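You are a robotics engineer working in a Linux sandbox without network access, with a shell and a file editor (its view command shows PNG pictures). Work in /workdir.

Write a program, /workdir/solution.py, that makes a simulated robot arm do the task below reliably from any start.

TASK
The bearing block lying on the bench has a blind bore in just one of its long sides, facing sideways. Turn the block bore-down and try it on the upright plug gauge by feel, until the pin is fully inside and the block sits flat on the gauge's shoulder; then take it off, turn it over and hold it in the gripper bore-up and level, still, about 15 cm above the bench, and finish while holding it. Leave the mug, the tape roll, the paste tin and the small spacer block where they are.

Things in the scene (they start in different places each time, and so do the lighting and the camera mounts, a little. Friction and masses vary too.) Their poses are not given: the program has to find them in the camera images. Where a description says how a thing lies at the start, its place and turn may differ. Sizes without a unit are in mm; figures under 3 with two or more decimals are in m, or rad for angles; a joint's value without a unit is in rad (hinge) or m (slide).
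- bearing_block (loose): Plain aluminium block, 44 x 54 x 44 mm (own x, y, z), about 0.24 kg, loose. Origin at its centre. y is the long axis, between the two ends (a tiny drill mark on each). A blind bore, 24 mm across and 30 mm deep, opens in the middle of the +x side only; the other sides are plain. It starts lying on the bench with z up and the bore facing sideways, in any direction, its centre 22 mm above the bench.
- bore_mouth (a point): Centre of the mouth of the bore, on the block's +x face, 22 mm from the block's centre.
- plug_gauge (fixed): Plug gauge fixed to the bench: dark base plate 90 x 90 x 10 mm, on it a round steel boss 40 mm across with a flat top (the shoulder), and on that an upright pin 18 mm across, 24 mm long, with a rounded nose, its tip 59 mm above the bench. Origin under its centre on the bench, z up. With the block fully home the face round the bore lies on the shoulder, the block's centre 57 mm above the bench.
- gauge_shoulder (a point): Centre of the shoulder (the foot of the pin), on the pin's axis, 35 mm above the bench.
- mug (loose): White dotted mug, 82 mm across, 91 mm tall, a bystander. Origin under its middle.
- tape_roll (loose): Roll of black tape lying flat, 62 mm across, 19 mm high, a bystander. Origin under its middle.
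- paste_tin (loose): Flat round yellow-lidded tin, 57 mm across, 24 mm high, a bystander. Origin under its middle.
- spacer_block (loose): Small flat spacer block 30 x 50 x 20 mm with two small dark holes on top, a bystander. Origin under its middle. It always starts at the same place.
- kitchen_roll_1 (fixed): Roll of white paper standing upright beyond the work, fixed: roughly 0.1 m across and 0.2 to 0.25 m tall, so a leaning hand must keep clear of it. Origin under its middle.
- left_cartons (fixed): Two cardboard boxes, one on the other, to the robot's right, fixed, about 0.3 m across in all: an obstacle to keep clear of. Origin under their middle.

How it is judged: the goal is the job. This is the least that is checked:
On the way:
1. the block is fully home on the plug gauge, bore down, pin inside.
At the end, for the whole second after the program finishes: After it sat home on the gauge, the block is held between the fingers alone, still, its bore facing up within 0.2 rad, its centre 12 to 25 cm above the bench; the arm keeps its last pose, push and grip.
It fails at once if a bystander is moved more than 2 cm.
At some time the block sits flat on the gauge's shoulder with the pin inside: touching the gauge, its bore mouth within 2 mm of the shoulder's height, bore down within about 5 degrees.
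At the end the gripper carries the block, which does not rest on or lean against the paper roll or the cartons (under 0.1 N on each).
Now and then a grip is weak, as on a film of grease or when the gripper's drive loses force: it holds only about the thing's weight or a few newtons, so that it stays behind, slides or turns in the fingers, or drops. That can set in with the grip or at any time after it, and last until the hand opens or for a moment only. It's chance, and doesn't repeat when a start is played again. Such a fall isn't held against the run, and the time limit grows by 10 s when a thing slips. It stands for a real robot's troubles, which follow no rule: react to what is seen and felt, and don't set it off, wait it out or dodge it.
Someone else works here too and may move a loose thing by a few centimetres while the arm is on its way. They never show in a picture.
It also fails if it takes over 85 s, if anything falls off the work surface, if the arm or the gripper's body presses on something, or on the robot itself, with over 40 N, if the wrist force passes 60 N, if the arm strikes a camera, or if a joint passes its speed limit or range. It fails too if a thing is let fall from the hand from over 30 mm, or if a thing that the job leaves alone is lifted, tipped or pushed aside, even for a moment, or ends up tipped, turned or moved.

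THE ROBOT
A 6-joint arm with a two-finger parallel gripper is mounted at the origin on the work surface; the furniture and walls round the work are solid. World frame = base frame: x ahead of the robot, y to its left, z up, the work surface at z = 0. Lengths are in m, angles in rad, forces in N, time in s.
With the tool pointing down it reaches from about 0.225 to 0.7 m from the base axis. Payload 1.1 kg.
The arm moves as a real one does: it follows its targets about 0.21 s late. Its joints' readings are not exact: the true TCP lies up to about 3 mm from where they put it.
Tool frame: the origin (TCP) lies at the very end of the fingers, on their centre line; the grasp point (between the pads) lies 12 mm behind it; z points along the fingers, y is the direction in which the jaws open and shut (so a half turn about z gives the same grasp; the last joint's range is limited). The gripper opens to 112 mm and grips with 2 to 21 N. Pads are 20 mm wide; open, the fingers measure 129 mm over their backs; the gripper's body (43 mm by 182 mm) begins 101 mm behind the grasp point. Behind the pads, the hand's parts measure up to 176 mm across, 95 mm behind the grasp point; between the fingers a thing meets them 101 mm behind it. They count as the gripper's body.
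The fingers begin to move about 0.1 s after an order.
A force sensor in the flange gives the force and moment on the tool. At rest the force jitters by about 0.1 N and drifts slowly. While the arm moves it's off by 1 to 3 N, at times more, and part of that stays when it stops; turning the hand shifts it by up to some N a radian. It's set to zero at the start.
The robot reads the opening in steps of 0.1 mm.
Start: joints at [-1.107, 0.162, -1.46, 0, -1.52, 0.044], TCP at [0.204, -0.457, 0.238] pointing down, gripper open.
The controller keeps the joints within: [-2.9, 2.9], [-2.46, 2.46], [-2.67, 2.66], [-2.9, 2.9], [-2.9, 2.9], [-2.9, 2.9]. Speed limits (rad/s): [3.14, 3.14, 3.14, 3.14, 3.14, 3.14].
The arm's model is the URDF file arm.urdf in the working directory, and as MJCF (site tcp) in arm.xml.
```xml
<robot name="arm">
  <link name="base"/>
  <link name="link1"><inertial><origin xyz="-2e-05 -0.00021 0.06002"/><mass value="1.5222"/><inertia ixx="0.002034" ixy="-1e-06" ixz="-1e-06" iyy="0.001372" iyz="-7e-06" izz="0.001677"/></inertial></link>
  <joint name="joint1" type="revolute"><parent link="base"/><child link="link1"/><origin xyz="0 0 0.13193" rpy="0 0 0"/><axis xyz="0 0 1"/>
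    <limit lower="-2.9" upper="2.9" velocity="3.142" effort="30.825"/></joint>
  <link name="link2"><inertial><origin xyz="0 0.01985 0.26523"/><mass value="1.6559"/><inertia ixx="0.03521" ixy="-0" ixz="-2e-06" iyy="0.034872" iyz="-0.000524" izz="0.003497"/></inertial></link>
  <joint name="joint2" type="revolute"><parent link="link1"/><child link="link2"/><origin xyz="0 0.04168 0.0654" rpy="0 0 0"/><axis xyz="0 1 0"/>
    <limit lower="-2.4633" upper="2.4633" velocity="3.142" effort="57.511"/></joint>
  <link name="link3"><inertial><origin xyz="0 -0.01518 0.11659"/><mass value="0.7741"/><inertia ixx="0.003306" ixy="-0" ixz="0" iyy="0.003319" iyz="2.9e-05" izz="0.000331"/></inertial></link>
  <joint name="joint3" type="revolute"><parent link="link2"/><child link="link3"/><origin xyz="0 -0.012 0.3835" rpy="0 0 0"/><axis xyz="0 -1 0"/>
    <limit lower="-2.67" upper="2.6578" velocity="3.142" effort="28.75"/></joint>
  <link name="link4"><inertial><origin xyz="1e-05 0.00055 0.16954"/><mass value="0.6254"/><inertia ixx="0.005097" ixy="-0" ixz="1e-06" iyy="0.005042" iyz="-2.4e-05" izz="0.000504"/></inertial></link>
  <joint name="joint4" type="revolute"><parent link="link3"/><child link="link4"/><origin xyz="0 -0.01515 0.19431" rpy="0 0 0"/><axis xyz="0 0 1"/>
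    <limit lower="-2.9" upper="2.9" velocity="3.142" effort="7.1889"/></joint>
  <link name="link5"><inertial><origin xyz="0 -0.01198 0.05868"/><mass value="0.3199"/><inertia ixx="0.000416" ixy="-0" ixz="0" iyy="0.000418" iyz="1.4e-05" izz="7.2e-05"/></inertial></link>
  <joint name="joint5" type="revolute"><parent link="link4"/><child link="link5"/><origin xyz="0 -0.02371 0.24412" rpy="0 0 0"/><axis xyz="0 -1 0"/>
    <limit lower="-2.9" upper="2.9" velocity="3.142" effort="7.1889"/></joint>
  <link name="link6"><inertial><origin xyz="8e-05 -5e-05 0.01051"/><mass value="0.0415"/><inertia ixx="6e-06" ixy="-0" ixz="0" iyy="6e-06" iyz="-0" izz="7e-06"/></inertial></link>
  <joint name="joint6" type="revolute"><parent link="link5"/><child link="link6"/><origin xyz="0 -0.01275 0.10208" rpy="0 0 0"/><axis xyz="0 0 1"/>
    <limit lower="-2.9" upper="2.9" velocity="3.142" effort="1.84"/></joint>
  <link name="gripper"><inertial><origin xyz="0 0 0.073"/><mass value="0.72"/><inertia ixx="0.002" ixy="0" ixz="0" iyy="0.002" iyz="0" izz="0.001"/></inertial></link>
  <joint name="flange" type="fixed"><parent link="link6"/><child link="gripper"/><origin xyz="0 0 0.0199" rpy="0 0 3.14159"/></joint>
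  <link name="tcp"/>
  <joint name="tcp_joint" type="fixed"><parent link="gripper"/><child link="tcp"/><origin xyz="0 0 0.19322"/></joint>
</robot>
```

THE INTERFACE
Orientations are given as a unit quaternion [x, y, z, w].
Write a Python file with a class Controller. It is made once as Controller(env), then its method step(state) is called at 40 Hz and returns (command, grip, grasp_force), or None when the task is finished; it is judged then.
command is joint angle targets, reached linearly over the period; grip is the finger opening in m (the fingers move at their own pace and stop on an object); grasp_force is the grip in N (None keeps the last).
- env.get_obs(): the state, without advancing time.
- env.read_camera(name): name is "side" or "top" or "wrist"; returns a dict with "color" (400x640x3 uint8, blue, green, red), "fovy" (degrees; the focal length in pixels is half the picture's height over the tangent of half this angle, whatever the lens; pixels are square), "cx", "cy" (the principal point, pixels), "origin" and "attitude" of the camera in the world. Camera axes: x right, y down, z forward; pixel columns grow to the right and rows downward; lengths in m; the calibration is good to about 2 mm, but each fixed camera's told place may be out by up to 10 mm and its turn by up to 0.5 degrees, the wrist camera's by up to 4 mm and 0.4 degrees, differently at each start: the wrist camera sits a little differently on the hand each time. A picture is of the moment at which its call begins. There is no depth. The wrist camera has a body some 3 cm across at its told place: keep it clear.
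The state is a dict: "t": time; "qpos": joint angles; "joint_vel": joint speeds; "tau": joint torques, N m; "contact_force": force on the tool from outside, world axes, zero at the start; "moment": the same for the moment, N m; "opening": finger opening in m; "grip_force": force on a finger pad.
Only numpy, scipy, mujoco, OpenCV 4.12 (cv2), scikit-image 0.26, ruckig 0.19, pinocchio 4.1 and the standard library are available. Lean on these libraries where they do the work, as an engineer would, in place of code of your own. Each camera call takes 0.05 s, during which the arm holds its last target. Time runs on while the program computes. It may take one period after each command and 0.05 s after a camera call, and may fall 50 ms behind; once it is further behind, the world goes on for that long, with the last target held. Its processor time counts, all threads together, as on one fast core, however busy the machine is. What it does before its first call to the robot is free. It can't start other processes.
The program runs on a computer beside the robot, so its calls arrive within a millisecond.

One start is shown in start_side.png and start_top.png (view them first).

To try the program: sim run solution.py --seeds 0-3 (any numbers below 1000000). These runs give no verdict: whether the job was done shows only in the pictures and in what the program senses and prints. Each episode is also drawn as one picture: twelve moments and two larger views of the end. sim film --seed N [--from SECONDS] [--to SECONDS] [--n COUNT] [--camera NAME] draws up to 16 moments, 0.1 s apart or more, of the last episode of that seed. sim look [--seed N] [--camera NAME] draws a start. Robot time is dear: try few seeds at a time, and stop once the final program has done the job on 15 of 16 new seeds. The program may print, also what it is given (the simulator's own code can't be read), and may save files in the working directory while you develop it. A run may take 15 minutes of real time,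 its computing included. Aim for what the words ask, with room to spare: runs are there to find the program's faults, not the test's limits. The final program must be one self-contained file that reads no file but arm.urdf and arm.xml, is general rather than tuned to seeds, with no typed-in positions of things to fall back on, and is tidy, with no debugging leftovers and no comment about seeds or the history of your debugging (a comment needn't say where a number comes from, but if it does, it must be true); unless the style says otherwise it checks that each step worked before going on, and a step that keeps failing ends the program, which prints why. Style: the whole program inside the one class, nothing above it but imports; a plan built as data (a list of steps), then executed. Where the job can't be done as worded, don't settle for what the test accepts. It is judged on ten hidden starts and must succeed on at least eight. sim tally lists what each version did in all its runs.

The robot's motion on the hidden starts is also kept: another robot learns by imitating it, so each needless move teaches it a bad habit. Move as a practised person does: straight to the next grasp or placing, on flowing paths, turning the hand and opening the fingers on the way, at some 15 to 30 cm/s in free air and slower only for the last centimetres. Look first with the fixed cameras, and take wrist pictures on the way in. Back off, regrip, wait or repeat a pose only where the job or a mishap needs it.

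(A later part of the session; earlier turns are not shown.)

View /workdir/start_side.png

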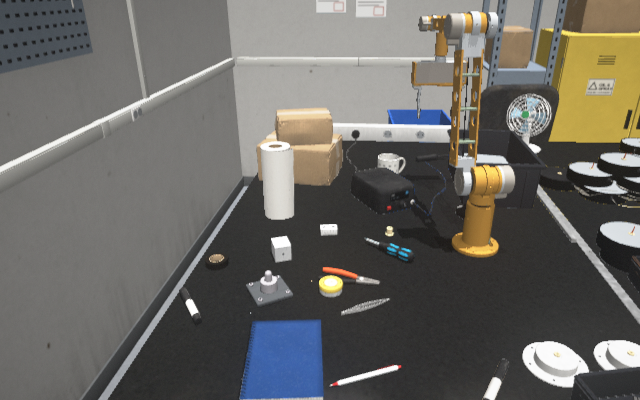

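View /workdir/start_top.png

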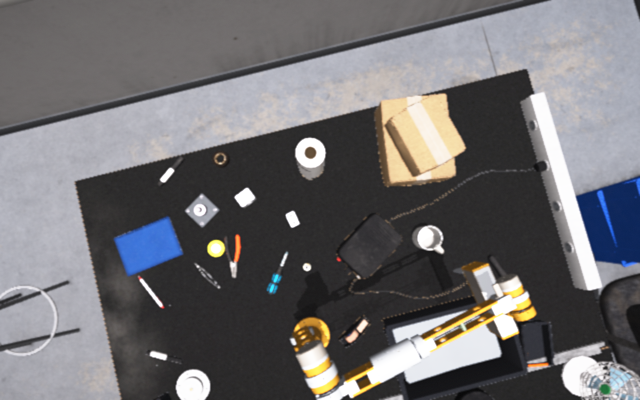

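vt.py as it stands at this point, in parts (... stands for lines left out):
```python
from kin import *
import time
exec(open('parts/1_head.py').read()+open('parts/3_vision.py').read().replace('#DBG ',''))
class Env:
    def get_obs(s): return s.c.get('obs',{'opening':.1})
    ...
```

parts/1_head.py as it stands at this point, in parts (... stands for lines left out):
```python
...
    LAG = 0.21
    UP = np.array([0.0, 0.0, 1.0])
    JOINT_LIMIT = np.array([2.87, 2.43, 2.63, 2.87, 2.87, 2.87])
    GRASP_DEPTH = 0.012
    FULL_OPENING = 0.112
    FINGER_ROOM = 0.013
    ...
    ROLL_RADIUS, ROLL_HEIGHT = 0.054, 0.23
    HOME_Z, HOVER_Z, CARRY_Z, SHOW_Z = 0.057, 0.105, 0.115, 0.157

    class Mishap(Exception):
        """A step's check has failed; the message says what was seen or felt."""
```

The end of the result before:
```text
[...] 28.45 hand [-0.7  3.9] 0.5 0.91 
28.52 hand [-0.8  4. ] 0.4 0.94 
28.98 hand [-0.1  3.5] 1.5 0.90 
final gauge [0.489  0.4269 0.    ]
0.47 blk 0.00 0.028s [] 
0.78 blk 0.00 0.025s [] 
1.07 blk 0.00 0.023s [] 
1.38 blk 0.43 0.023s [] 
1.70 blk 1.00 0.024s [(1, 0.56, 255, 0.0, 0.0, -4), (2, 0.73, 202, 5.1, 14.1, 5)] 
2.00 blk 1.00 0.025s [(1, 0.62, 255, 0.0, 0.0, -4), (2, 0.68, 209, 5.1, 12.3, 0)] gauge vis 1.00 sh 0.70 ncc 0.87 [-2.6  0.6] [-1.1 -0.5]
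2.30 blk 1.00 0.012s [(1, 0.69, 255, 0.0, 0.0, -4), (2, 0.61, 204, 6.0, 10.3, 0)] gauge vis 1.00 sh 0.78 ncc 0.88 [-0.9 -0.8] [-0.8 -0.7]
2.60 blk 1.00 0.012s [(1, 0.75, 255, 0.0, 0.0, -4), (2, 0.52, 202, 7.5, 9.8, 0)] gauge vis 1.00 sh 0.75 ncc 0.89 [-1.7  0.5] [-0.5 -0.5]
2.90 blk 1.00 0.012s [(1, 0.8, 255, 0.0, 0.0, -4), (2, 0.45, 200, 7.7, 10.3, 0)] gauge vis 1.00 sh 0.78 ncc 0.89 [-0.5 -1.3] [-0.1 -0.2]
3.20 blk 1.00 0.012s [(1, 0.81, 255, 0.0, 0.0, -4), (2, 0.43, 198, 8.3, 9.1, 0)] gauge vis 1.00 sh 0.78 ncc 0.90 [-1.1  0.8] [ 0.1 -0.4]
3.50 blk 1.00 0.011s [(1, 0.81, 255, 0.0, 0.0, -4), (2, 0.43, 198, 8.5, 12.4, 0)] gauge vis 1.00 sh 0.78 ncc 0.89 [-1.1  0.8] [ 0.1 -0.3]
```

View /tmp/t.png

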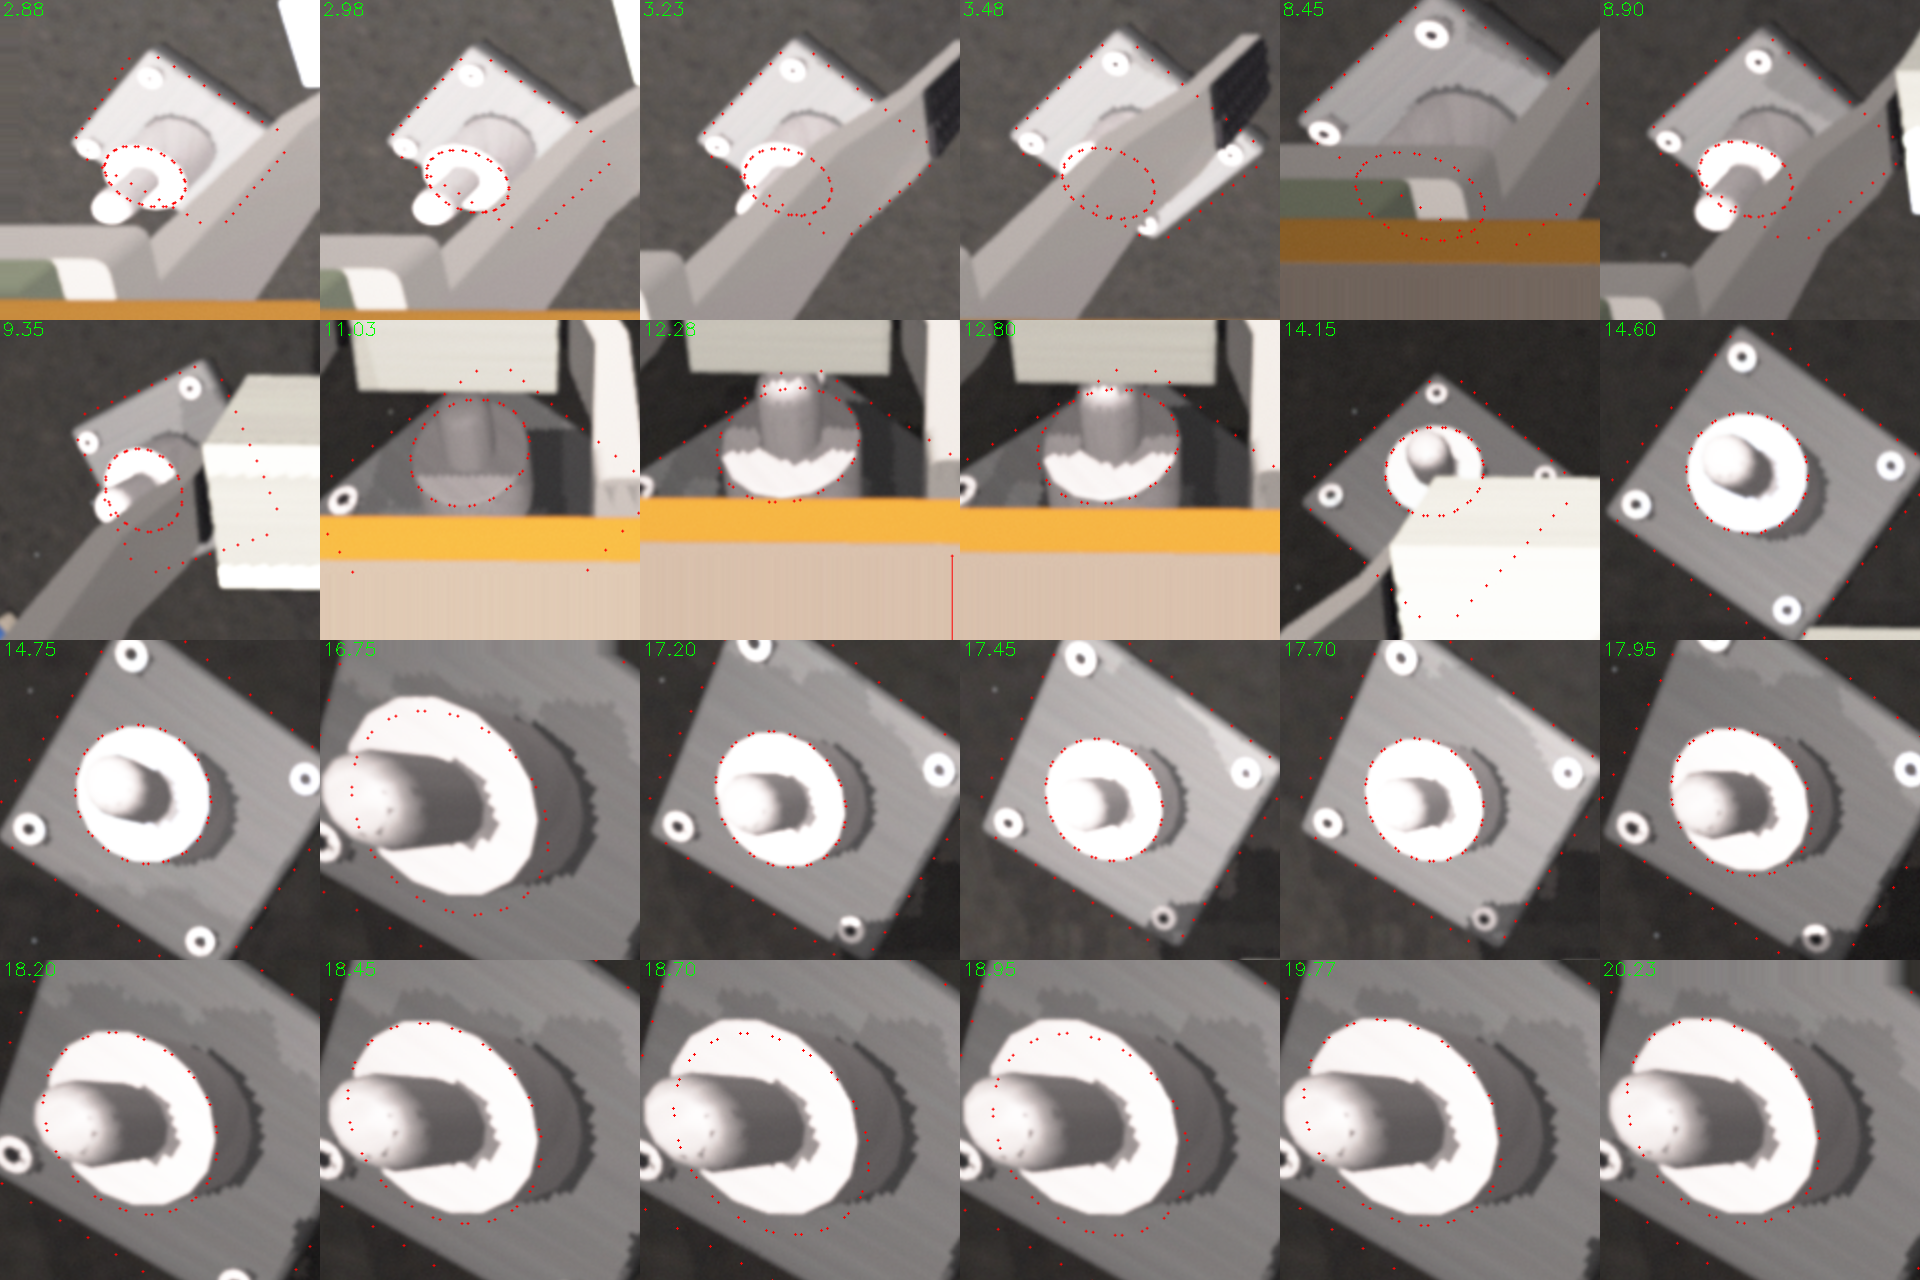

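```bash
cd /workdir; python - <<'E'
s=open('parts/3_vision.py').read()
a=s.index("            region = np.zeros(view");b=s.index("            #DBG self.dbg")
s=s[:a]+'''            # Rows of samples cross the mouth from flank to flank, the way that is less foreshortened.
            spans = [np.linalg.norm(np.diff(self.project(view, middle + np.outer((-1, 1), turn[:, axis] * gap)), axis=0))
                     for axis, gap in ((1, 0.015), (2, 0.010))]
            along, across, flank = (1, 2, 0.019) if spans[0] > spans[1] else (2, 1, 0.0165)
            steps = np.r_[-flank - 0.001, -flank + 0.001, np.linspace(-0.01, 0.01, 11), flank - 0.001, flank + 0.001]
            points = middle + steps[:, None] * turn[:, along] + steps[2:-2, None, None] * turn[:, across]
            if self.in_sight(view, points.reshape(-1, 3)).mean() < 1:
                continue
            levels = map_coordinates(view.gray, self.project(view, points)[..., ::-1].transpose(2, 0, 1), order=1)
            left, right = levels[:, :2].mean(1, keepdims=True), levels[:, -2:].mean(1, keepdims=True)
            misfit = np.abs(levels - (left + right) / 2 - (right - left) * steps / (2 * flank))
            uneven, shading = np.abs(right - left).mean(), np.percentile(misfit[:, 2:-2], 85)
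            burnt_out = np.median(levels) > 250 and (normal[2] < 0.7 or slant > 0.92)
            if shading > max(8, 1.3 * uneven):
                evidence[k] = 5 if slant > 0.28 else 2
            elif shading < 4 and not burnt_out:
                evidence[k] = -4 if slant > 0.28 else -1
'''+s[b:]
a=s.index("    def locate_gauge");b=s.index("    def calibrate_mount")
s=s[:a]+'''    def locate_gauge(self, view, guesses, radius):
        """The gauge's pose near the guesses, how well it correlates, and the share of its outline found.

        The fit leaves its height a little free, which takes up an error in the camera's.
        """
        score, rough = self.search(view, guesses, self.gauge_sketch, radius)
        reach = max(3, round(0.004 * view.focal / np.linalg.norm(view.origin - rough[0])))
        x, share = self.fit_edges(view, lambda pose: self.gauge_rims,
                                  lambda x: self.slide((rough[0] + 0.15 * x[3] * self.UP, rough[1]), x),
                                  4, (reach, 3, 2))
        return self.slide(rough, x), score, share

'''+s[b:]
open('parts/3_vision.py','w').write(s)
import re
s=open('carrytest.py').read().replace('g,sh=C.locate_gauge','g,sc,sh=C.locate_gauge').replace("{C.sc:.2f} {((C.rough[0]-G[0])[:2]*1e3).round(1)}","{sc:.2f}");open('carrytest.py','w').write(s)
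s=open('vtest.py').read().replace('g,shg=','g,_,shg=').replace('g2,sg=','g2,_,sg=');open('vtest.py','w').write(s)
E
python vtest.py | cut -c1-170 | head -12; python carrytest.py 0 1 | awk 'NR<14 || (NR>24 && NR<80)'
```

```text
3 [0.94 0.83 0.91 0.73 1.   0.84 1.  ] [0.4592 0.2576] 0.09 [(0, 0.23, 142, 15.6, 11.3, 0), (1, 0.49, 254, 0.2, 0.3, -4)] 0.143
4 [0.94 0.82 0.9  0.74 1.   1.   1.  ] [0.5006 0.2292] 0.02 [(1, 0.48, 255, 2.0, 2.4, -4)] 0.139
5 [0.93 0.81 0.87 0.7  1.   0.83 1.  ] [0.4472 0.326 ] 0.0 [(0, 0.54, 167, 0.7, 46.3, 5), (1, 0.52, 255, 0.0, 0.0, -4)] 0.138
6 [0.96 0.8  0.9  0.7  1.   0.84 0.88] [0.5191 0.1158] 0.03 [(0, 0.65, 200, 1.6, 23.0, 5), (1, 0.44, 255, 0.0, 0.1, -4)] 0.139
7 [0.92 0.57 0.89 0.76 1.   0.99 1.  ] [0.5045 0.3704] 0.06 [(0, 0.82, 161, 1.2, 0.9, -4), (1, 0.52, 255, 0.0, 0.0, -4)] 0.139
8 [0.94 0.58 0.88 0.71 1.   0.92 1.  ] [0.4441 0.2256] 0.04 [(0, 0.76, 200, 1.1, 37.5, 5), (1, 0.48, 255, 0.0, 0.0, -4)] 0.143
9 [0.93 0.82 0.9  0.7  1.   0.89 1.  ] [0.5798 0.1968] 0.09 [(0, 0.51, 188, 1.0, 1.2, -4), (1, 0.46, 255, 0.1, 0.1, -4)] 0.14
10 [0.95 0.3  0.91 0.71 1.   0.99 1.  ] [0.4784 0.2425] 0.03 [(1, 0.48, 252, 3.7, 2.8, -4), (2, 0.39, 193, 1.3, 22.2, 5)] 0.142
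11 [0.93 0.31 0.87 0.73 1.   0.93 0.77] [0.5423 0.1429] 0.01 [(1, 0.45, 248, 2.7, 2.4, -4), (2, 0.24, 143, 40.3, 19.5, 0)] 0.14
12 [0.94 0.6  0.9  0.71 1.   0.86 1.  ] [0.5862 0.2794] 0.04 [(1, 0.49, 255, 0.0, 0.0, -4)] 0.146
13 [0.91 0.35 0.91 0.74 1.   0.96 0.78] [0.4445 0.1638] 0.0 [(0, 0.86, 193, 0.7, 1.3, -4), (1, 0.49, 255, 0.0, 0.0, -4)] 0.151
14 [0.94 0.84 0.91 0.73 1.   0.95 1.  ] [0.4205 0.0935] 0.01 [(0, 0.84, 169, 0.8, 0.7, -4), (1, 0.46, 252, 0.3, 0.3, -4)] 0.141
final gauge [0.4605 0.3708 0.    ]
0.62 blk 0.00 0.026s [] 
1.07 blk 0.00 0.024s [] 
1.52 blk 0.17 0.023s [] 
1.98 blk 0.37 0.025s [] 
2.42 blk 0.63 0.025s [(2, 0.32, 249, 0.6, 0.4, -4)] 
2.88 blk 0.62 0.024s [(2, 0.34, 248, 0.5, 0.5, -4)] gauge vis 0.76 sh 0.34 ncc 0.79 [-1.  -4.3]
2.98 blk 0.82 0.010s [(2, 0.34, 248, 0.6, 0.4, -4)] gauge vis 0.67 sh 0.24 ncc 0.78 [-3.4 -2.5]
3.23 blk 0.92 0.010s [(1, 0.86, 255, 0.0, 0.0, -4), (2, 0.34, 241, 0.5, 0.5, -4)] gauge vis 0.49 sh 0.18 ncc 0.79 [-2.6 -1.6]
3.48 blk 1.00 0.010s [(1, 0.88, 255, 0.0, 0.0, -4), (2, 0.34, 240, 1.0, 0.5, -4)] gauge vis 0.37 sh 0.17 ncc 0.74 [-2.3 -1.8]
3.73 blk 1.00 0.010s [(1, 0.86, 255, 0.0, 0.0, -4), (2, 0.37, 228, 1.2, 0.7, -4)] gauge vis 0.28 sh 0.17 ncc 0.71 [-2.2 -2.7]
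3.98 blk 1.00 0.011s [(1, 0.82, 255, 0.8, 2.0, -4), (2, 0.4, 193, 1.5, 1.1, -4)] 
4.22 blk 0.95 0.010s [(1, 0.8, 255, 1.5, 2.3, -4), (2, 0.42, 188, 1.8, 1.2, -4)] 
7.22 blk 0.93 0.011s [(1, 0.79, 255, 2.3, 4.5, 0), (2, 0.43, 189, 1.8, 1.3, -4)] 
8.00 hand [-1.4  3.2] -0.4 1.00 
8.45 hand [-1.4  3.3] -0.4 1.00 gauge vis 0.30 sh 0.17 ncc 0.75 [-2.3 -3.4]
8.90 hand [-1.5  3.4] -0.4 1.00 gauge vis 0.63 sh 0.32 ncc 0.80 [-0.5 -1.3]
9.35 hand [-1.5  3.6] -0.5 0.99 gauge vis 0.61 sh 0.25 ncc 0.77 [-0.1 -1.1]
9.80 hand [-1.4  3.7] -0.0 0.86 gauge vis 0.21 sh 0.03 ncc 0.55 [-0.3 -0.9]
10.25 hand [-1.2  3.4] -0.4 0.86 
10.70 hand [-1.3  3.3] 1.0 0.99 
11.03 hand [-1.2  3.2] 1.2 0.99 gauge vis 0.33 sh 0.22 ncc 0.67 [-0.9  2. ]
12.28 hand [-1.2  2.9] 0.3 0.97 gauge vis 0.36 sh 0.22 ncc 0.65 [-0.3  3.6]
12.80 hand [-1.2  3.1] 0.4 0.97 gauge vis 0.32 sh 0.20 ncc 0.64 [-1.1  2.8]
13.25 hand [-1.2  3.1] 0.7 0.99 
13.70 hand [-1.3  3.2] 0.2 0.89 
14.15 hand [-1.5  3.5] -0.7 0.93 gauge vis 0.74 sh 0.42 ncc 0.83 [-0.6  0.1]
14.60 hand [-1.3  3.5] -1.0 1.00 gauge vis 1.00 sh 0.67 ncc 0.85 [-0.6  0.8]
14.75 hand [-1.3  3.6] -1.1 1.00 gauge vis 0.96 sh 0.67 ncc 0.83 [-0.8  1. ]
16.75 blk 0.90 0.010s [(1, 0.8, 238, 3.0, 7.1, 0), (2, 0.42, 151, 1.8, 1.1, -4)] gauge vis 0.61 sh 0.59 ncc 0.73 [-2.2  2.2]
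17.20 blk 1.00 0.011s [(1, 0.88, 253, 1.4, 1.8, -4), (2, 0.35, 177, 0.9, 1.0, -4)] gauge vis 0.91 sh 0.64 ncc 0.80 [-1.1  1.5]
17.45 blk 0.98 0.011s [(1, 0.89, 255, 0.0, 0.0, -4), (2, 0.34, 211, 1.5, 0.9, -4)] gauge vis 0.93 sh 0.62 ncc 0.80 [-0.3  0.8]
17.70 blk 1.00 0.011s [(1, 0.89, 255, 0.0, 0.0, -4), (2, 0.34, 203, 1.5, 1.1, -4)] gauge vis 0.93 sh 0.63 ncc 0.80 [-0.5  0.9]
17.95 blk 1.00 0.011s [(1, 0.86, 242, 6.1, 9.6, 5), (2, 0.37, 152, 1.3, 1.1, -4)] gauge vis 0.88 sh 0.64 ncc 0.78 [-1.5  1.5]
18.20 blk 0.97 0.011s [(1, 0.82, 239, 1.8, 16.9, 5), (2, 0.41, 149, 1.6, 1.2, -4)] gauge vis 0.76 sh 0.63 ncc 0.75 [-2.1  2. ]
18.45 blk 0.73 0.011s [(1, 0.8, 238, 2.7, 17.7, 5), (2, 0.42, 150, 1.5, 1.1, -4)] gauge vis 0.67 sh 0.55 ncc 0.74 [-1.9  1.8]
18.70 blk 0.78 0.010s [(1, 0.79, 238, 1.6, 18.0, 5), (2, 0.43, 149, 1.2, 1.1, -4)] gauge vis 0.67 sh 0.57 ncc 0.73 [-2.1  2. ]
18.95 blk 0.75 0.011s [(1, 0.79, 238, 1.3, 17.5, 5), (2, 0.43, 149, 1.7, 1.3, -4)] gauge vis 0.67 sh 0.58 ncc 0.73 [-2.1  2.1]
19.77 hand [-1.   3.7] 0.0 1.00 gauge vis 0.64 sh 0.58 ncc 0.73 [-1.9  1.7]
20.23 hand [-1.   3.6] -0.0 1.00 gauge vis 0.61 sh 0.58 ncc 0.73 [-2.2  2.2]
20.68 hand [-1.   3.8] 0.1 1.00 gauge vis 0.88 sh 0.68 ncc 0.81 [-1.   1.4]
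21.12 hand [-0.7  3.3] -0.7 1.00 gauge vis 1.00 sh 0.67 ncc 0.85 [0.2 1.1]
21.57 hand [-1.1  3.6] -0.7 0.97 gauge vis 0.82 sh 0.45 ncc 0.83 [0.1 1.1]
22.02 hand [-0.9  3.6] -0.2 0.86 
22.48 hand [-0.7  3.2] 1.1 0.99 
22.82 hand [-0.7  3.1] 1.3 1.00 gauge vis 0.24 sh 0.13 ncc 0.60 [-1.2  0.1]
25.35 hand [-0.5  3. ] 0.8 0.91 
25.95 hand [-0.5  3. ] 1.4 0.91 
26.57 hand [-0.8  3.2] 1.1 1.00 gauge vis 0.37 sh 0.13 ncc 0.66 [4.3 6.5]
27.20 hand [-1.4  4.8] -0.0 0.99 gauge vis 0.82 sh 0.37 ncc 0.69 [0.8 3.2]
27.82 hand [-1.6  4.9] -0.4 0.97 gauge vis 0.63 sh 0.25 ncc 0.46 [4.6 4.6]
28.45 hand [-0.7  3.9] 0.5 0.91 
28.52 hand [-0.8  4. ] 0.4 0.94 
28.98 hand [-0.1  3.5] 1.5 0.90 
final gauge [0.489  0.4269 0.    ]
0.47 blk 0.00 0.024s [] 
0.78 blk 0.00 0.026s [] 
1.07 blk 0.00 0.023s [] 
1.38 blk 0.43 0.023s [] 
1.70 blk 1.00 0.023s [(1, 0.56, 255, 0.0, 0.0, -4), (2, 0.73, 206, 2.7, 17.2, 5)] 
2.00 blk 1.00 0.023s [(1, 0.62, 255, 0.0, 0.0, -4), (2, 0.68, 213, 3.9, 15.4, 5)] gauge vis 1.00 sh 0.71 ncc 0.87 [-0.8  0.5]
2.30 blk 1.00 0.010s [(1, 0.69, 255, 0.0, 0.0, -4), (2, 0.61, 208, 3.5, 14.6, 5)] gauge vis 1.00 sh 0.80 ncc 0.88 [-0.5  0.2]
2.60 blk 1.00 0.010s [(1, 0.75, 255, 0.0, 0.0, -4), (2, 0.52, 204, 3.7, 16.2, 5)] gauge vis 1.00 sh 0.78 ncc 0.89 [-0.3  0.5]
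2.90 blk 1.00 0.010s [(1, 0.8, 255, 0.0, 0.0, -4), (2, 0.45, 202, 3.2, 17.4, 5)] gauge vis 1.00 sh 0.80 ncc 0.89 [0.1 0.6]
3.20 blk 1.00 0.010s [(1, 0.81, 255, 0.0, 0.0, -4), (2, 0.43, 199, 3.5, 13.5, 5)] gauge vis 1.00 sh 0.78 ncc 0.90 [0.3 0.5]
3.50 blk 1.00 0.010s [(1, 0.81, 255, 0.0, 0.0, -4), (2, 0.43, 199, 3.9, 18.9, 5)] gauge vis 1.00 sh 0.82 ncc 0.89 [0.3 0.5]
3.88 blk 1.00 0.010s [(1, 0.82, 255, 0.0, 0.0, -4), (2, 0.43, 199, 3.6, 16.2, 5)] gauge vis 1.00 sh 0.76 ncc 0.90 [0.5 0.8]
4.17 blk 1.00 0.010s [(1, 0.84, 255, 0.0, 0.0, -4), (2, 0.41, 194, 2.6, 21.3, 5)] gauge vis 1.00 sh 0.75 ncc 0.90 [0.3 0.8]
```

```bash
cd /workdir; python - <<'E'
def cut(s,a,b,new):
    i=s.index(a);j=s.index(b,i);return s[:i]+new+s[j:]
def rep(s,a,b):
    assert s.count(a)==1,(a,s.count(a));return s.replace(a,b)
s=open('parts/3_vision.py').read()
s=rep(s,"            if slant < 0.2:","            shadowed = normal[2] > 0.7 and np.linalg.norm(sight) < 0.3\n            if slant < 0.28 or shadowed:")
s=rep(s,"5 if slant > 0.28 else 2","5");s=rep(s,"-4 if slant > 0.28 else -1","-4")
s=rep(s,"    def locate_gauge(",'''    def locate_anywhere(self, view, places, radius, stances):
        """The block within `radius` of one of the places, in any heading and one of the stances."""
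        turns = np.arange(12) * np.pi / 12
        roughs = [self.search(view, self.spun((np.r_[place[:2], self.BLOCK[2]], np.eye(3)), turns[::2]),
                              self.block_sketch, radius) for place in places]
        finds = [self.locate_block(view, self.spun((np.r_[rough[0][:2], np.abs(stance[2]) @ self.BLOCK], stance),
                                                   turns), 0.02)
                 for _, rough in sorted(roughs, key=lambda rough: -rough[0])[:2] for stance in stances]
        return max(finds, key=lambda find: find[1], default=(None, 0.0))

    def locate_tilted(self, view, flat):
        """Like locate_block, for a block near a flat pose that is propped up on something."""
        def place(x):
            turn = self.turn(np.array([x[3], x[4], x[2]]) / 0.03) @ flat[1]
            return np.r_[flat[0][:2] + x[:2], np.abs(turn[2]) @ self.BLOCK], turn

        starts = [np.r_[0, 0, 0, 0.009 * np.cos(k * np.pi / 4), 0.009 * np.sin(k * np.pi / 4)] for k in range(8)]
        fits = [(self.fit_edges(view, lambda pose: self.block_outline(view, pose), lambda x: place(start + x), 5,
                                (8, 5, 3, 2), self.without_highlights(view)), start) for start in starts]
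        (x, share), start = max(fits, key=lambda fit: fit[0][1])
        return place(start + x), share

    def locate_in_hand(self, view, guess):
        """How far the held block has slid and turned between the pads, or None if it can't be made out."""
        best, best_share = None, 0.6
        for start in self.SLIP_GUESSES:
            x, share = self.fit_edges(
                view, lambda pose: self.block_outline(view, pose, creases=True),
                lambda x: self.compose(view.hand, self.slipped(guess, start + x)),
                3, (8, 4, 2, 2), signed=False, masked=False)
            if share > best_share + 0.03:
                best, best_share = start + x, share
            if best_share > 0.8:
                break
        return best

    def slipped(self, held, x):
        """A pose in the hand after a slip: x holds the slide on the pads and the turn times 30 mm."""
        return held[0] + [x[0], 0, x[1]], self.turn([0, x[2] / 0.03, 0]) @ held[1]

    @staticmethod
    def without_highlights(view):
        """The picture clipped so that the block's dim sides stand out as much as its top."""
        return np.minimum(view.gray, 1.5 * np.percentile(view.gray[::8, ::8], 15) + 70)

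    def locate_gauge(''')
s=cut(s,"        bench = np.percentile(view.gray[::8, ::8], 15)\n","        return self.slide",'''        x, share = self.fit_edges(view, lambda pose: self.block_outline(view, pose),
                                  lambda x: self.slide(rough, x), 3, (4, 2, 2), self.without_highlights(view))
''')
open('parts/3_vision.py','w').write(s)

s=open('parts/1_head.py').read()
s=rep(s,"\n    class Mishap","""    SLIP_GUESSES = np.array(list(itertools.product((0, 0.01, -0.01), (0, 0.012), (0, 0.01, -0.01, 0.021, -0.021))))

    class Mishap""")
open('parts/1_head.py','w').write(s)

s=open('parts/2_main.py').read()
s=rep(s,"        self.dither = (np.indices((900, 900)).sum(0) % 2 * 0.3).astype(np.float32)\n","")
s=cut(s,"        self.world = None","        self.program =",'''        self.world = self.world_data = None  # collision model, built from the top picture
        self.top = self.room = None  # that picture, and the bare bench round each of its pixels
        self.gauge, self.gauge_weight = None, 0.0  # its pose, and the weight of the wrist views of it
        self.block = None  # the block's pose while it stands free
        self.block_seen = -np.inf  # when the wrist camera last saw it
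        self.side_place = None  # where the side camera first saw it
        self.last_stand = self.last_place = None  # where it last stood, and where it got away
        self.odds = np.zeros(4)  # log odds of the bore being in its +x, +z, -x, -z side
        self.held = self.held_look = None  # its pose in the hand, and the same as the camera sees it
        self.width, self.firm, self.firm_at = 0.0, False, 0.0  # the grip's opening and soundness
        self.misses = 0  # tries on the gauge in this grip that stopped short
        self.gauged = self.finished = False
''')
s=cut(s,"        if self.held is not None:\n            if self.on_gauge","    def grips(",'''        if self.held is not None:
            block = self.compose(self.hand(), self.held)
            if self.firm:
                return self.rest_of_job(block)
            if self.on_gauge(block):
                return [(self.release,)]
            return [(self.lay_down,), (self.release,)]
        if self.block is None:
            return [(self.find_block,)]
        if not self.bore_known():
            return [(self.inspect, self.doubtful_side())]
        grip = self.choose_grip()
        if grip is not None:
            return [(self.reach, grip), (self.grip, grip), *self.rest_of_job(self.block)]
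        grip = self.choose_regrip()
        return [(self.reach, grip), (self.grip, grip), (self.lay_down,), (self.release,)]

    def rest_of_job(self, block):
        plan = [(self.carry_to_gauge,), (self.seat,), (self.turn_over,), (self.hold,)]
        return plan[2:] if self.gauged else plan[1:] if self.on_gauge(block) and not self.misses else plan

''')
s=cut(s,"    def choose_job(","    def headings(",'''    def choose_grip(self):
        """A grip that does what is left of the job in one go, or None."""
        options = [(self.effort(self.q, q) + 0.15 * rank, q, held)
                   for rank, held in enumerate(self.useful_grips(self.block))
                   if (q := self.grip_joints(self.block, held)) is not None]
        onward = self.choose_display if self.gauged or self.on_gauge(self.block) else self.choose_seat
        for _, q, held in sorted(options, key=lambda option: option[0]):
            if self.approach(q, held) is not None and onward(held, q) is not None:
                return held
        return None

''')
s=rep(s,'''    def choose_rest(self, held, start, limit=np.inf):''','''    def choose_rest(self, held, start):''')
s=rep(s,"        best = None\n        for cost, q, rest","        best, limit = None, np.inf\n        for cost, q, rest")
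s=rep(s,'''"""A grip and the joint angles at which to lay the block down for a better one."""''','''"""A grip in which the block can at least be laid down for a better one."""''')
s=rep(s,'''(rest := self.choose_rest(held, q)) is not None:
                    return held, rest
        self.block = None''','''self.choose_rest(held, q) is not None:
                    return held
        self.lose_block(self.block[0])''')
s=rep(s,"self.bare_spots(place, 0.05)[:3]","self.bare_spots(place, 0.065)[:3]")
s=rep(s,"cost = np.linalg.norm(grid, axis=1) + 5","cost = np.linalg.norm(grid, axis=1) + 0.3 * reach + 5")
s=cut(s,"    def look_round(","    # ------------------------------------------------------------------ routes",'''    def look_round(self):
        """Find the block, the gauge and the obstacles with the fixed cameras."""
        top, side = self.picture("top"), self.picture("side")
        middle, square = np.r_[top.origin[:2], 0], np.eye(3)
        block, block_share = self.locate_anywhere(top, [middle], 0.5, [square])
        _, gauge = self.search(top, self.spun((middle, square), np.arange(4) * np.pi / 8), self.gauge_sketch, 0.5)
        self.gauge, _, gauge_share = self.locate_gauge(top, self.spun(gauge, (-0.15, 0, 0.15)), 0.015)
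        roll_score, roll = self.search(top, [(middle + self.UP * self.ROLL_HEIGHT, square)], self.roll_sketch, 0.4)
        if min(block_share, gauge_share, roll_score) < 0.55:
            raise self.Mishap("the top picture does not show the block, the gauge and the paper roll")
        self.block, self.odds = block, np.array([0.0, -1e3, 0.0, -1e3])
        self.side_place = self.read_sides(side)
        self.build_world(top, roll[0])
        yield

    def inspect(self, facing):
        """Move towards a view of one side until the wrist camera shows which side has the bore."""
        self.follow(self.choose_viewpoint(self.block[0], facing))
        yield from self.come_near()
        odds = self.odds.copy()
        while True:
            arrived = self.time_left() < -self.LAG
            self.observe()
            if self.bore_known():
                return
            if arrived:
                break
            yield from self.wait(0.3)
        if self.clock - self.block_seen > 1.0:
            self.lose_block(self.block[0])
            raise self.Mishap("the block is not where it was")
        if not np.any((odds > -3) & (self.odds < -3)):
            raise self.Mishap("the bore can't be made out from here")

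    def reach(self, held):
        """Bring the open fingers round the block, keeping it in sight on the way in."""
        q = self.grip_joints(self.block, held)
        route = self.approach(q, held)
        self.opening = self.grip_opening(held) + 2 * self.FINGER_ROOM
        self.follow(route[:-1])
        way_in, arrival = self.coordinates(q) - self.goal(), np.inf
        yield from self.come_near()
        while self.clock < arrival - 0.6:
            yield from self.wait(0.25 if arrival < np.inf else np.clip(self.time_left() - 0.55, 0.1, 0.4))
            self.observe()
            if self.odds.argmax() != 0:
                raise self.Mishap("the bore is in another side")
            aimed = self.grip_joints(self.block, held, q)
            change = None if aimed is None else self.coordinates(aimed) - self.coordinates(q)
            if change is None or np.linalg.norm(change[:3]) > (0.008 if arrival < np.inf else 0.07):
                raise self.Mishap("the block has been moved")
            if np.linalg.norm(change[:3]) > 0.001 or abs(change[3] + change[5]) > 0.012:
                self.push(change, 0.2)
                q = aimed
            if arrival == np.inf and self.time_left() < 0.56:
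                if self.clock - self.block_seen < 0.6:
                    self.push(way_in, 0.15)
                    arrival = self.clock + self.time_left()
                elif self.time_left() < -0.8:
                    self.lose_block(self.block[0])
                    raise self.Mishap("the block is not where it was")
        tare = self.felt()
        while self.time_left() > 0:
            if np.linalg.norm(self.felt(2) - tare) > 8:
                self.lose_block(self.block[0])
                raise self.Mishap("the fingers met something on the way in")
            yield

    def grip(self, held):
        """Close on the block and check the grip's width and force, and how the block lies in it."""
        self.opening, width, openings = 0.0, self.grip_opening(held), deque(maxlen=3)
        self.last_stand, self.firm = self.block, False
        for _ in self.wait(1.2):
            yield
            openings.append(self.state["opening"])
            self.firm = self.state["grip_force"] > 0.7 * self.GRIP_FORCE and np.ptp(openings) < 3e-4
            if self.firm:
                break
        if abs(openings[-1] - width) > 0.003 or not self.firm:
            self.opening = max(width, openings[-1]) + 2 * self.FINGER_ROOM
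            if abs(openings[-1] - width) > 0.003:
                self.lose_block(self.block[0])
            message = f"a poor grip, {openings[-1] * 1e3:.1f} mm wide with {self.state['grip_force']:.1f} N"
            yield from self.wait(0.45)
            raise self.Mishap(message)
        self.width, self.firm_at, self.misses = openings[-1], self.clock, 0
        self.held, self.held_look, self.block = held, held, None
        x = self.locate_in_hand(self.picture("wrist"), held)
        if x is not None:
            self.held_look = self.slipped(held, x)
            if np.hypot(*x[:2]) > 0.007 or abs(x[2]) > 0.002:
                self.held = self.held_look

    def carry_to_gauge(self):
        """Lift the block and swing it bore-down to just above the pin."""
        seat = self.choose_seat(self.held, self.q)
        if seat is None:
            self.firm = False
            raise self.Mishap("the block can't be brought to the gauge in this grip")
        self.follow(self.gauge_route(seat, self.held, self.q))
        aim, arrival = self.gauge[0], self.clock + self.time_left()
        while self.clock < arrival - 0.35:
            yield from self.carry(min(0.4, arrival - 0.35 - self.clock))
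            if np.linalg.norm(self.gauge[0] - aim) > 5e-4:
                self.push(self.parallel(seat, self.gauge[0] - aim), 0.1)
                aim = self.gauge[0]

    def seat(self):
        """Lower the block over the pin, giving way to sideways forces, until it bears on the shoulder."""
        height = yield from self.lower(self.HOME_Z, self.PIN_TIP_Z + self.BLOCK[0] + 0.006, patience=1.0)
        if height is None or abs(height - self.HOME_Z) > 0.006:
            self.misses, self.gauge_weight = self.misses + 1, 0.0
            self.firm = height is not None and self.misses < 2
            yield from self.carry(0)
            raise self.Mishap("the shoulder was not felt" if height is None else "the block stopped short")
        yield from self.carry(0)
        if self.compose(self.hand(), self.held)[1][2, 0] > -np.cos(0.06):
            self.firm = False
            raise self.Mishap("the block does not sit flat")
        self.gauged = True

    def turn_over(self):
        """Lift the block straight off and turn it bore-up."""
        route = self.choose_display(self.held, self.q)
        if route is None:
            self.firm = False
            raise self.Mishap("the block can't be turned over in this grip")
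        self.follow(route)
        while self.time_left() > 0.3:
            yield from self.carry(0.5)

    def hold(self):
        """Come to rest and check that the block is still firm in the hand, bore-up and level."""
        yield from self.carry(self.time_left() + 2 * self.LAG)
        if self.compose(self.hand(), self.held)[1][2, 0] < np.cos(0.1):
            raise self.Mishap("the bore is not level")
        self.finished = True
        print(f"{self.state['t']:.1f} s: the block went home on the gauge and is held bore-up.")

    def lay_down(self):
        """Carry the block to a bare spot and lower it to the bench."""
        self.firm = False
        q = self.choose_rest(self.held, self.q)
        if q is None:
            raise self.Mishap("there is no clear way to lay the block down")
        self.follow(self.rest_route(q, self.held, self.q))
        planned = self.held[1]
        while self.time_left() > 0.3:
            yield from self.carry(min(0.4, self.time_left() - 0.28))
            if self.angle(self.held[1], planned) > 0.3:
                raise self.Mishap("the block has turned in the fingers")
        yield from self.lower(np.abs(self.forward(q)[1] @ self.held[1])[2] @ self.BLOCK, 0.0, patience=0.0)

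    def release(self):
        """Open the fingers round the block where it stands."""
        place, turn = self.compose(self.hand(), self.held)
        self.opening, self.held = self.width + 2 * self.FINGER_ROOM, None
        up = turn[:, np.abs(turn[2]).argmax()]
        flat = Rotation.align_vectors([self.UP], [up * np.sign(up[2])])[0].as_matrix() @ turn
        height = self.HOME_Z if self.on_gauge((place, turn)) else np.abs(flat[2]) @ self.BLOCK
        self.block = (np.r_[place[:2], height], flat)
        if self.angle(flat, turn) > 0.4:
            self.lose_block(place)
        yield from self.wait(0.3)
        if self.state["opening"] < self.width + 0.002:
            raise self.Mishap("the fingers did not open")

    def find_block(self):
        """Look for a block that has got away, while moving to a view of its last place."""
        place = np.r_[self.last_place[:2], self.BLOCK[2]]
        self.follow(self.choose_viewpoint(place, -place * [1, 1, 0] / np.linalg.norm(place[:2])))
        self.opening = max(self.state["opening"], 0.08)
        yield from self.wait(0.5)
        while self.time_left() > 0:
            if self.recognise(self.picture("wrist"), [place], 0.85):
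                return
            yield from self.wait(0.4)
        around = [place + [*offset, 0] for offset in itertools.product((-0.12, 0, 0.12), repeat=2)]
        if self.recognise(self.picture("wrist"), around, 0.7):
            return
        block, share = self.locate_anywhere(self.picture("top"), [place], 0.35, [np.eye(3)])
        if share > 0.6:
            self.last_place = block[0] + self.world_data.mocap_pos[0]
        else:
            self.last_place = place * (1 - 0.08 / np.linalg.norm(place))
        raise self.Mishap("the block is not to be seen from here")

    # ------------------------------------------------------------------ parts of steps

    def wait(self, seconds):
        end = self.clock + seconds
        while self.clock < end:
            yield

    def come_near(self):
        """Move on until the block is near enough for the wrist camera."""
        while np.linalg.norm((self.hand()[0] - self.block[0])[:2]) > 0.45 and self.time_left() > 0.6:
            yield

    def felt(self, samples=8):
        return np.mean(list(self.forces)[-samples:], 0)

    def lose_block(self, place):
        self.block, self.held, self.last_place = None, None, place

    def feel_grip(self):
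        if self.state["opening"] < self.width - 0.004:
            self.lose_block(self.compose(self.hand(), self.held)[0])
            raise self.Mishap("the block has left the fingers")
        if self.state["grip_force"] > 0.4 * self.GRIP_FORCE:
            self.firm_at = self.clock
        elif self.firm and self.clock - self.firm_at > 0.25:
            self.firm = False
            raise self.Mishap("the grip has gone weak")

    def carry(self, seconds):
        """Move on with the block for a while, feeling the grip; then look at the block and the gauge."""
        for _ in self.wait(seconds):
            yield
            self.feel_grip()
        view = self.picture("wrist")
        x = self.locate_in_hand(view, self.held_look)
        if x is not None and (np.hypot(*x[:2]) > 0.0035 or abs(x[2]) > 0.0022):
            self.held, self.held_look = self.slipped(self.held, x), self.slipped(self.held_look, x)
            if self.firm:
                self.firm = False
                raise self.Mishap("the block has slipped in the fingers")
        if not self.gauged:
            self.paint(view.hidden, self.project(view, self.transform(
                self.compose(view.hand, self.held), self.corners(self.BLOCK + 0.002))), 1)
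            self.observe_gauge(view)

    def lower(self, floor, wary, patience):
        """Lower the block until it bears on something, and return its centre's height then.

        The centre should stop at `floor`; from the height `wary` down it may touch things.
        If it is held up higher, it gives way sideways for `patience` seconds.
        Returns None if nothing is felt even below the floor.
        """
        tare, speed, held_up = None, 0.0, 0.0
        while True:
            self.feel_grip()
            height = self.compose(self.hand(), self.held)[0][2]
            ordered = self.goal()[2] + (self.forward(self.q)[1] @ self.held[0])[2]
            if tare is None and height < max(wary, floor + 0.009):
                tare = self.felt(5)
            force = np.zeros(3) if tare is None else self.felt(2) - tare
            held_up = held_up + self.PERIOD if force[2] > 3.5 else 0.0
            if held_up > (self.PERIOD if height < floor + 0.006 else patience):
                return height
            if height < floor - 0.006:
                return None
            wanted = np.interp(ordered, (floor, floor + 0.008, floor + 0.026, floor + 0.034), (0.018, 0.04, 0.04, 0.07))
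            speed += np.clip(wanted * np.clip((5 - force[2]) / 3, -0.2, 1) - speed, -0.02, 0.012)
            sideways = np.linalg.norm(force[:2])
            give = force[:2] / max(sideways, 1e-6) * np.clip((sideways - 1.5) * 0.005, 0, 0.015)
            self.base = self.base + self.parallel(self.q, np.r_[give, -speed] * self.PERIOD)
            yield

    def recognise(self, view, places, least_share):
        """Take up a lost block, if a wrist picture shows it on the gauge or near one of the places."""
        places = [place for place in places if self.in_sight(view, place + self.corners(self.BLOCK)).mean() > 0.4]
        block, share = self.locate_anywhere(view, places, 0.07, [np.eye(3), self.turn([np.pi / 2, 0, 0])])
        if 0.3 < share < 0.9:
            tilted, tilted_share = self.locate_tilted(view, block)
            if tilted_share > share + 0.12:
                block, share = tilted, tilted_share
        home = (self.gauge[0] + self.UP * self.HOME_Z, self.turn([0, np.pi / 2, 0]))
        seated, seated_share = self.locate_block(view, self.spun(home, np.arange(12) * np.pi / 12), 0.005)
        if self.on_gauge(seated) and seated_share > max(least_share - 0.2, share - 0.15):
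            self.block, self.odds = seated, np.array([10.0, -1e3, -1e3, -1e3])
        elif share < least_share:
            return False
        elif self.stayed_put(block):
            same = min(self.spun(block, np.arange(4) * np.pi / 2), key=lambda p: self.angle(p[1], self.last_stand[1]))
            self.block = (same[0], self.last_stand[1])
        else:
            self.block, self.odds = block, self.face_evidence(view, block)
            self.read_sides(self.picture("side"))
        self.block_seen = self.clock
        return True

    def stayed_put(self, block):
        """Whether the block still stands as it did before it was gripped."""
        return self.last_stand is not None and np.linalg.norm(block[0] - self.last_stand[0]) < 0.01 \\
            and abs(block[1][:, 1] @ self.last_stand[1][:, 1]) > 0.97

    def read_sides(self, view):
        """Weigh what a fixed camera shows of the block's sides; returns where it sees the block."""
        pose, share = self.locate_block(view, self.spun(self.block, (-0.15, 0, 0.15)), 0.05)
        if share < 0.6:
            return None
        self.odds += self.face_evidence(view, pose)
        return pose[0]

    def observe(self):
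        """Take a wrist picture and update the block, its bore and the gauge from it."""
        view = self.picture("wrist")
        if self.mount_share < 1 and view.opening > 0.07:
            self.calibrate_mount(view)
        self.observe_gauge(view)
        if self.in_sight(view, self.transform(self.block, self.corners(self.BLOCK))).mean() < 0.3:
            return
        radius = 0.008 if self.on_gauge(self.block) else 0.075
        pose, share = self.locate_block(view, self.spun(self.block, np.arange(-5, 6) * 0.25), radius)
        if share < 0.6:
            return
        change, spin = pose[0] - self.block[0], np.arcsin((pose[1] @ self.block[1].T)[1, 0])
        self.odds = np.minimum(self.odds + self.face_evidence(view, pose), 10)
        if np.linalg.norm(change) < 0.003 and abs(spin) < 0.06 and self.clock - self.block_seen < 1:
            pose = self.slide(self.block, [*change[:2] * 0.6, spin * 0.5 * 0.05])
        first = self.block_seen == -np.inf
        self.block, self.block_seen = pose, self.clock
        if first and self.gauge_weight == 0 and self.side_place is not None:
            # The change is the top camera's error, but for what the side camera saw the block move.
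            place = self.read_sides(self.picture("side"))
            if place is not None and np.linalg.norm(change - place + self.side_place) < 0.025:
                self.move_world(change - place + self.side_place)

    def observe_gauge(self, view):
        """Refine the gauge's place; near, full views count the most."""
        if self.in_sight(view, self.transform(self.gauge, self.gauge_rims[:, 0])).mean() < 0.28 \\
                or (self.block is not None and self.on_gauge(self.block)):
            return
        pose, score, share = self.locate_gauge(view, [self.gauge], 0.012 if self.gauge_weight > 10 else 0.03)
        if score > 0.6 and share > 0.15:
            weight = share ** 3 / np.linalg.norm(view.origin - pose[0]) ** 3
            self.gauge_weight += weight
            self.gauge = (self.gauge[0], pose[1] if share > 0.5 else self.gauge[1])
            self.move_world((pose[0] - self.gauge[0]) * weight / self.gauge_weight)

''')
s=rep(s,'''            same = min(self.spun(block, np.arange(4) * np.pi / 2), key=lambda p: self.angle(p[1], self.last_stand[1]))
            self.block = (same[0], self.last_stand[1])
''','''            self.block = (block[0], self.last_stand[1])
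''')
s=rep(s,"yield from self.settle()","yield from self.wait(self.time_left() + self.LAG)")
s=cut(s,"    def push(","    # ------------------------------------------------------------------ kinem",'''    def push(self, change, speed):
        self.strokes.append(self.stroke(change, speed, self.clock))

''')
s=rep(s,"start, least=0.0):\n        length = max(np.linalg.norm(change[:3]) / speed, np.abs(change[3:]).max() / 1.5,\n                     abs(change[4]) / 1.1, least, 1e-4)","start):\n        length = max(np.linalg.norm(change[:3]) / speed, *np.abs(change[3:]) / self.WRIST_SPEED, 1e-4)")
open('parts/2_main.py','w').write(s)
s=open('parts/1_head.py').read()
s=rep(s,"    GRASP_DEPTH","    WRIST_SPEED = np.array([1.5, 1.25, 1.6])\n    GRASP_DEPTH");open('parts/1_head.py','w').write(s)
s=open('dbg.py').read()
s=rep(s,"    def step(s,st):","""    def locate_in_hand(s,v,g):
        x=_C.locate_in_hand(s,v,g);s.notes.append(None if x is None else (round(x[0]*1e3,1),round(x[1]*1e3,1),round(np.degrees(x[2]/.03),1)));return x
    def step(s,st):""")
s=rep(s,"round(s.gauge_weight))","""round(s.gauge_weight))
            print('inhand',' '.join('-' if n is None else '%.1f,%.1f,%.0f'%n for n in s.notes))
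            import itertools as it
            print(' '.join(f"{k}@{next(g)[0]['t']:.1f}" for k,g in it.groupby(s.log,key=lambda l:l[2])))
            F=np.array([l[0]['contact_force'] for l in s.log if l[2]=='seat']);Z=np.array([s.forward(l[0]['qpos'])[0][2] for l in s.log if l[2]=='seat'])
            if len(F) and (Z<.086).any(): F=F-F[np.argmax(Z<.086)-4:][:5].mean(0);print('seat z',round(Z.min()*1e3,1),'side force on pin',np.linalg.norm(F[(Z<.086)&(Z>Z.min()+.001),:2],axis=1).max(initial=0).round(1))""")
open('dbg.py','w').write(s)
E
sh build.sh; python plantest.py | cut -c1-260| head -8; sim run dev.py --seeds 3-5
```

```text
3 [0.4592 0.2576 0.022 ] [0.508  0.4334 0.    ] 31 [    0. -1004.     0. -1000.] 0.13
    D8y2:18 D8y2:17 D8y2:17 D8y2:17 D8y2:17 D8y2:17 D8y2:17 D8y2:16 D8y2:16 D8y2:17 D8y2:17 D8y2:17 D8y2:17 D8y2:17 D8y2:17 D8y2:17 D8y2:18 D8y2:17 D8y2:17 D8y2:16 D8y2:16 D8y2:16 D12y2:18 R-20y2:28
4 [0.5006 0.2292 0.022 ] [0.5035 0.4042 0.    ] 31 [    0. -1004.     0. -1000.] 0.12
    R0y2:27 R0y2:26 D8y2:17 D8y2:17 D8y3:21 D8y3:20 D8y3:20 D8y2:17 D8y2:17 D8y3:21 D8y3:20 D8y2:16 D8y3:21 D8y3:21 D8y3:22 D8y3:21 D8y3:21 D8y2:17 D8y2:18 D8y2:19 D8y2:17 D8y2:17 D8y2:17 D8y2:17
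5 [0.4472 0.326  0.022 ] [0.499 0.436 0.   ] 34 [    5. -1004.     0. -1000.] 0.12
    D8y2:18 D8y2:17 D8y2:17 D8y2:18 D8y2:17 D8y2:17 D8y2:18 D8y2:18 D8y2:17 D8y2:18 D8y2:18 D8y2:17 D8y2:18 D8y2:18 D8y2:18 D8y2:18 D8y2:18 D8y2:18 D8y2:18 D8y2:17 D8y2:17 D12y2:18 R0y2:27 D8y2:17
6 [0.5191 0.1158 0.022 ] [0.4454 0.399  0.    ] 33 [    5. -1004.     0. -1000.] 0.11
    R-20y3:37 R-20y3:31 R0y3:52 R0y3:26 R0y3:29 R0y3:30 R0y2:27 R-20y2:27 R-20y2:28 R-40y2:24 R0x3:33 R40y3:35 R20y3:34 D8y3:38 D8y3:20 D8y3:20 D8y2:16 D8y2:16 D8y2:16 D8y2:16 R20y2:24 R40y2:23 R0x3:37 R-40y3:37
seed 3: ran (13.72 s, 0.07 s of it while the program computed)
  peaks (forces smoothed over 0.04 s; joint_speed as a share of its limit): {'wrist_N': 9.12, 'joint_speed': 0.58}; upsets: ['bearing_block was moved 25 mm at 2.6 s']
  printed:
    0.05 plan ['look_round'] 0.000s [0. 0. 0. 0.] None
    0.24 plan ['inspect'] 0.000s [    0. -1004.     0. -1000.] (array([0.44 , 0.245, 0.022]), array([0.68, 0.73, 0.  ]))
    1.79 plan ['reach', 'grip', 'carry_to_gauge', 'seat', 'turn_over', 'hold'] 0.012s [    5. -1000.     0. -1012.] (array([0.437, 0.249, 0.022]), array([-0.66, -0.75,  0.  ]))
    12.4 s: the block went home on the gauge and is held bore-up.
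    saved 2 slow [(0.1, 0.12), (6.7, 0.09), (10.9, 0.08)] mount [ 0.1 -1.5  3.1] gw 25
    inhand -0.6,2.7,1 -0.0,0.0,0 -0.0,0.2,-1 -0.2,1.2,1 0.1,0.7,-1 -0.0,0.6,-1 -0.0,0.7,-0 0.1,0.5,0 0.1,0.6,-0 0.1,0.6,-0 -0.0,0.7,-0 -0.1,1.0,-0 - -0.5,2.1,-1 -0.4,2.0,-1 -0.4,1.9,-1
    look_round@0.1 inspect@0.2 reach@1.8 grip@4.3 carry_to_gauge@4.7 seat@7.4 turn_over@8.9 hold@11.9 @12.4
    seat z 57.2 side force on pin 0.7
seed 4: ran (19.54 s, 0.07 s of it while the program computed)
  peaks (forces smoothed over 0.04 s; joint_speed as a share of its limit): {'wrist_N': 7.06, 'joint_speed': 0.54}
  printed:
    0.05 plan ['look_round'] 0.000s [0. 0. 0. 0.] None
    0.24 plan ['inspect'] 0.000s [    0. -1004.     0. -1000.] (array([0.509, 0.205, 0.022]), array([0.97, 0.25, 0.  ]))
    1.77 plan ['reach', 'grip', 'lay_down', 'release'] 0.024s [    0. -1008.    -4. -1000.] (array([0.508, 0.199, 0.022]), array([0.97, 0.25, 0.  ]))
    6.74 plan ['reach', 'grip', 'carry_to_gauge', 'seat', 'turn_over', 'hold'] 0.014s [    0. -1020.   -12. -1000.] (array([0.513, 0.201, 0.022]), array([ 0.96, -0.27, -0.  ]))
    18.2 s: the block went home on the gauge and is held bore-up.
    saved 3 slow [(0.1, 0.11), (1.8, 0.07)] mount [-0.3 -1.7 -1.9] gw 143
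    inhand 0.7,1.5,-2 -0.1,0.2,-0 -0.1,0.7,0 -0.2,0.6,0 2.2,2.0,-1 0.1,0.1,0 -0.0,0.1,0 0.0,-0.0,0 0.0,-0.2,-0 0.0,0.2,0 -0.1,0.3,2 -0.1,0.3,2 -0.1,0.7,2 -0.2,0.7,2 -0.1,0.5,2 -0.2,0.8,2 -0.8,1.7,0 -0.7,1.8,0 -0.6,1.6,0 -0.6,1.6,0
    look_round@0.1 inspect@0.2 reach@1.8 grip@4.3 lay_down@4.7 release@6.4 reach@6.7 grip@10.3 carry_to_gauge@10.7 seat@13.1 turn_over@14.9 hold@17.9 @18.2
    seat z 54.8 side force on pin 1.0
seed 5: ran (24.22 s, 0.12 s of it while the program computed)
  peaks (forces smoothed over 0.04 s; joint_speed as a share of its limit): {'wrist_N': 6.39, 'joint_speed': 0.57}
  printed:
    0.05 plan ['look_round'] 0.000s [0. 0. 0. 0.] None
    0.24 plan ['reach', 'grip', 'carry_to_gauge', 'seat', 'turn_over', 'hold'] 0.015s [    5. -1004.     0. -1000.] (array([0.441, 0.315, 0.022]), array([0.4 , 0.92, 0.  ]))
    12.3 s, hold: the block has slipped in the fingers
    12.37 plan ['lay_down', 'release'] 0.000s [   10. -1012.   -12. -1000.] None
    12.8 s, lay_down: the block has turned in the fingers
    12.84 plan ['lay_down', 'release'] 0.000s [   10. -1012.   -12. -1000.] None
    16.59 plan ['reach', 'grip', 'turn_over', 'hold'] 0.011s [   10. -1012.   -12. -1000.] (array([0.43 , 0.319, 0.022]), array([ 0.29,  0.96, -0.  ]))
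    22.8 s: the block went home on the gauge and is held bore-up.
    saved 4 slow [(0.1, 0.12), (10.9, 0.08), (11.9, 0.08), (12.3, 0.08), (12.8, 0.07), (22.8, 0.07)] mount [-2.8 -2.6  0.5] gw 2
    inhand -0.6,4.0,-1 0.0,-0.0,-0 0.1,-0.1,0 -0.1,-0.3,0 -0.2,-0.7,-0 -0.2,0.1,1 -0.1,-0.2,2 -0.1,-0.1,2 -0.2,0.1,2 -0.2,0.2,2 -0.1,-0.2,2 -0.2,-0.0,2 - -0.3,1.0,1 -0.0,0.5,1 -11.8,-1.1,-24 11.6,2.0,25 -0.0,-0.5,-0 0.0,-0.4,-0 0.1,-0.8,-1 0.1,-0.6,-0 0.2,-0.9,-1 0.2,-1.2,-1 0.3,-1.7,-1 -0.7,4.0,-0 0.0,-0.0,-0 0.0,0.0,0 -0.1,-0.3,0 0.0,-0.1,0 0.4,-1.2,-0 0.0,0.0,0 -0.2,0.8,1 -1.0,1.8,0
    look_round@0.1 reach@0.2 grip@4.4 carry_to_gauge@4.8 seat@7.3 turn_over@8.9 hold@11.9 @12.3 lay_down@12.4 @12.8 lay_down@12.8 release@16.3 reach@16.6 grip@18.3 turn_over@18.7 hold@22.2 @22.8
    seat z 57.3 side force on pin 1.0
seed 3 drawn, picture: /workdir/pics/film_9_3.png
seed 4 drawn, picture: /workdir/pics/film_9_4.png
seed 5 drawn, picture: /workdir/pics/film_9_5.png
3 run
```

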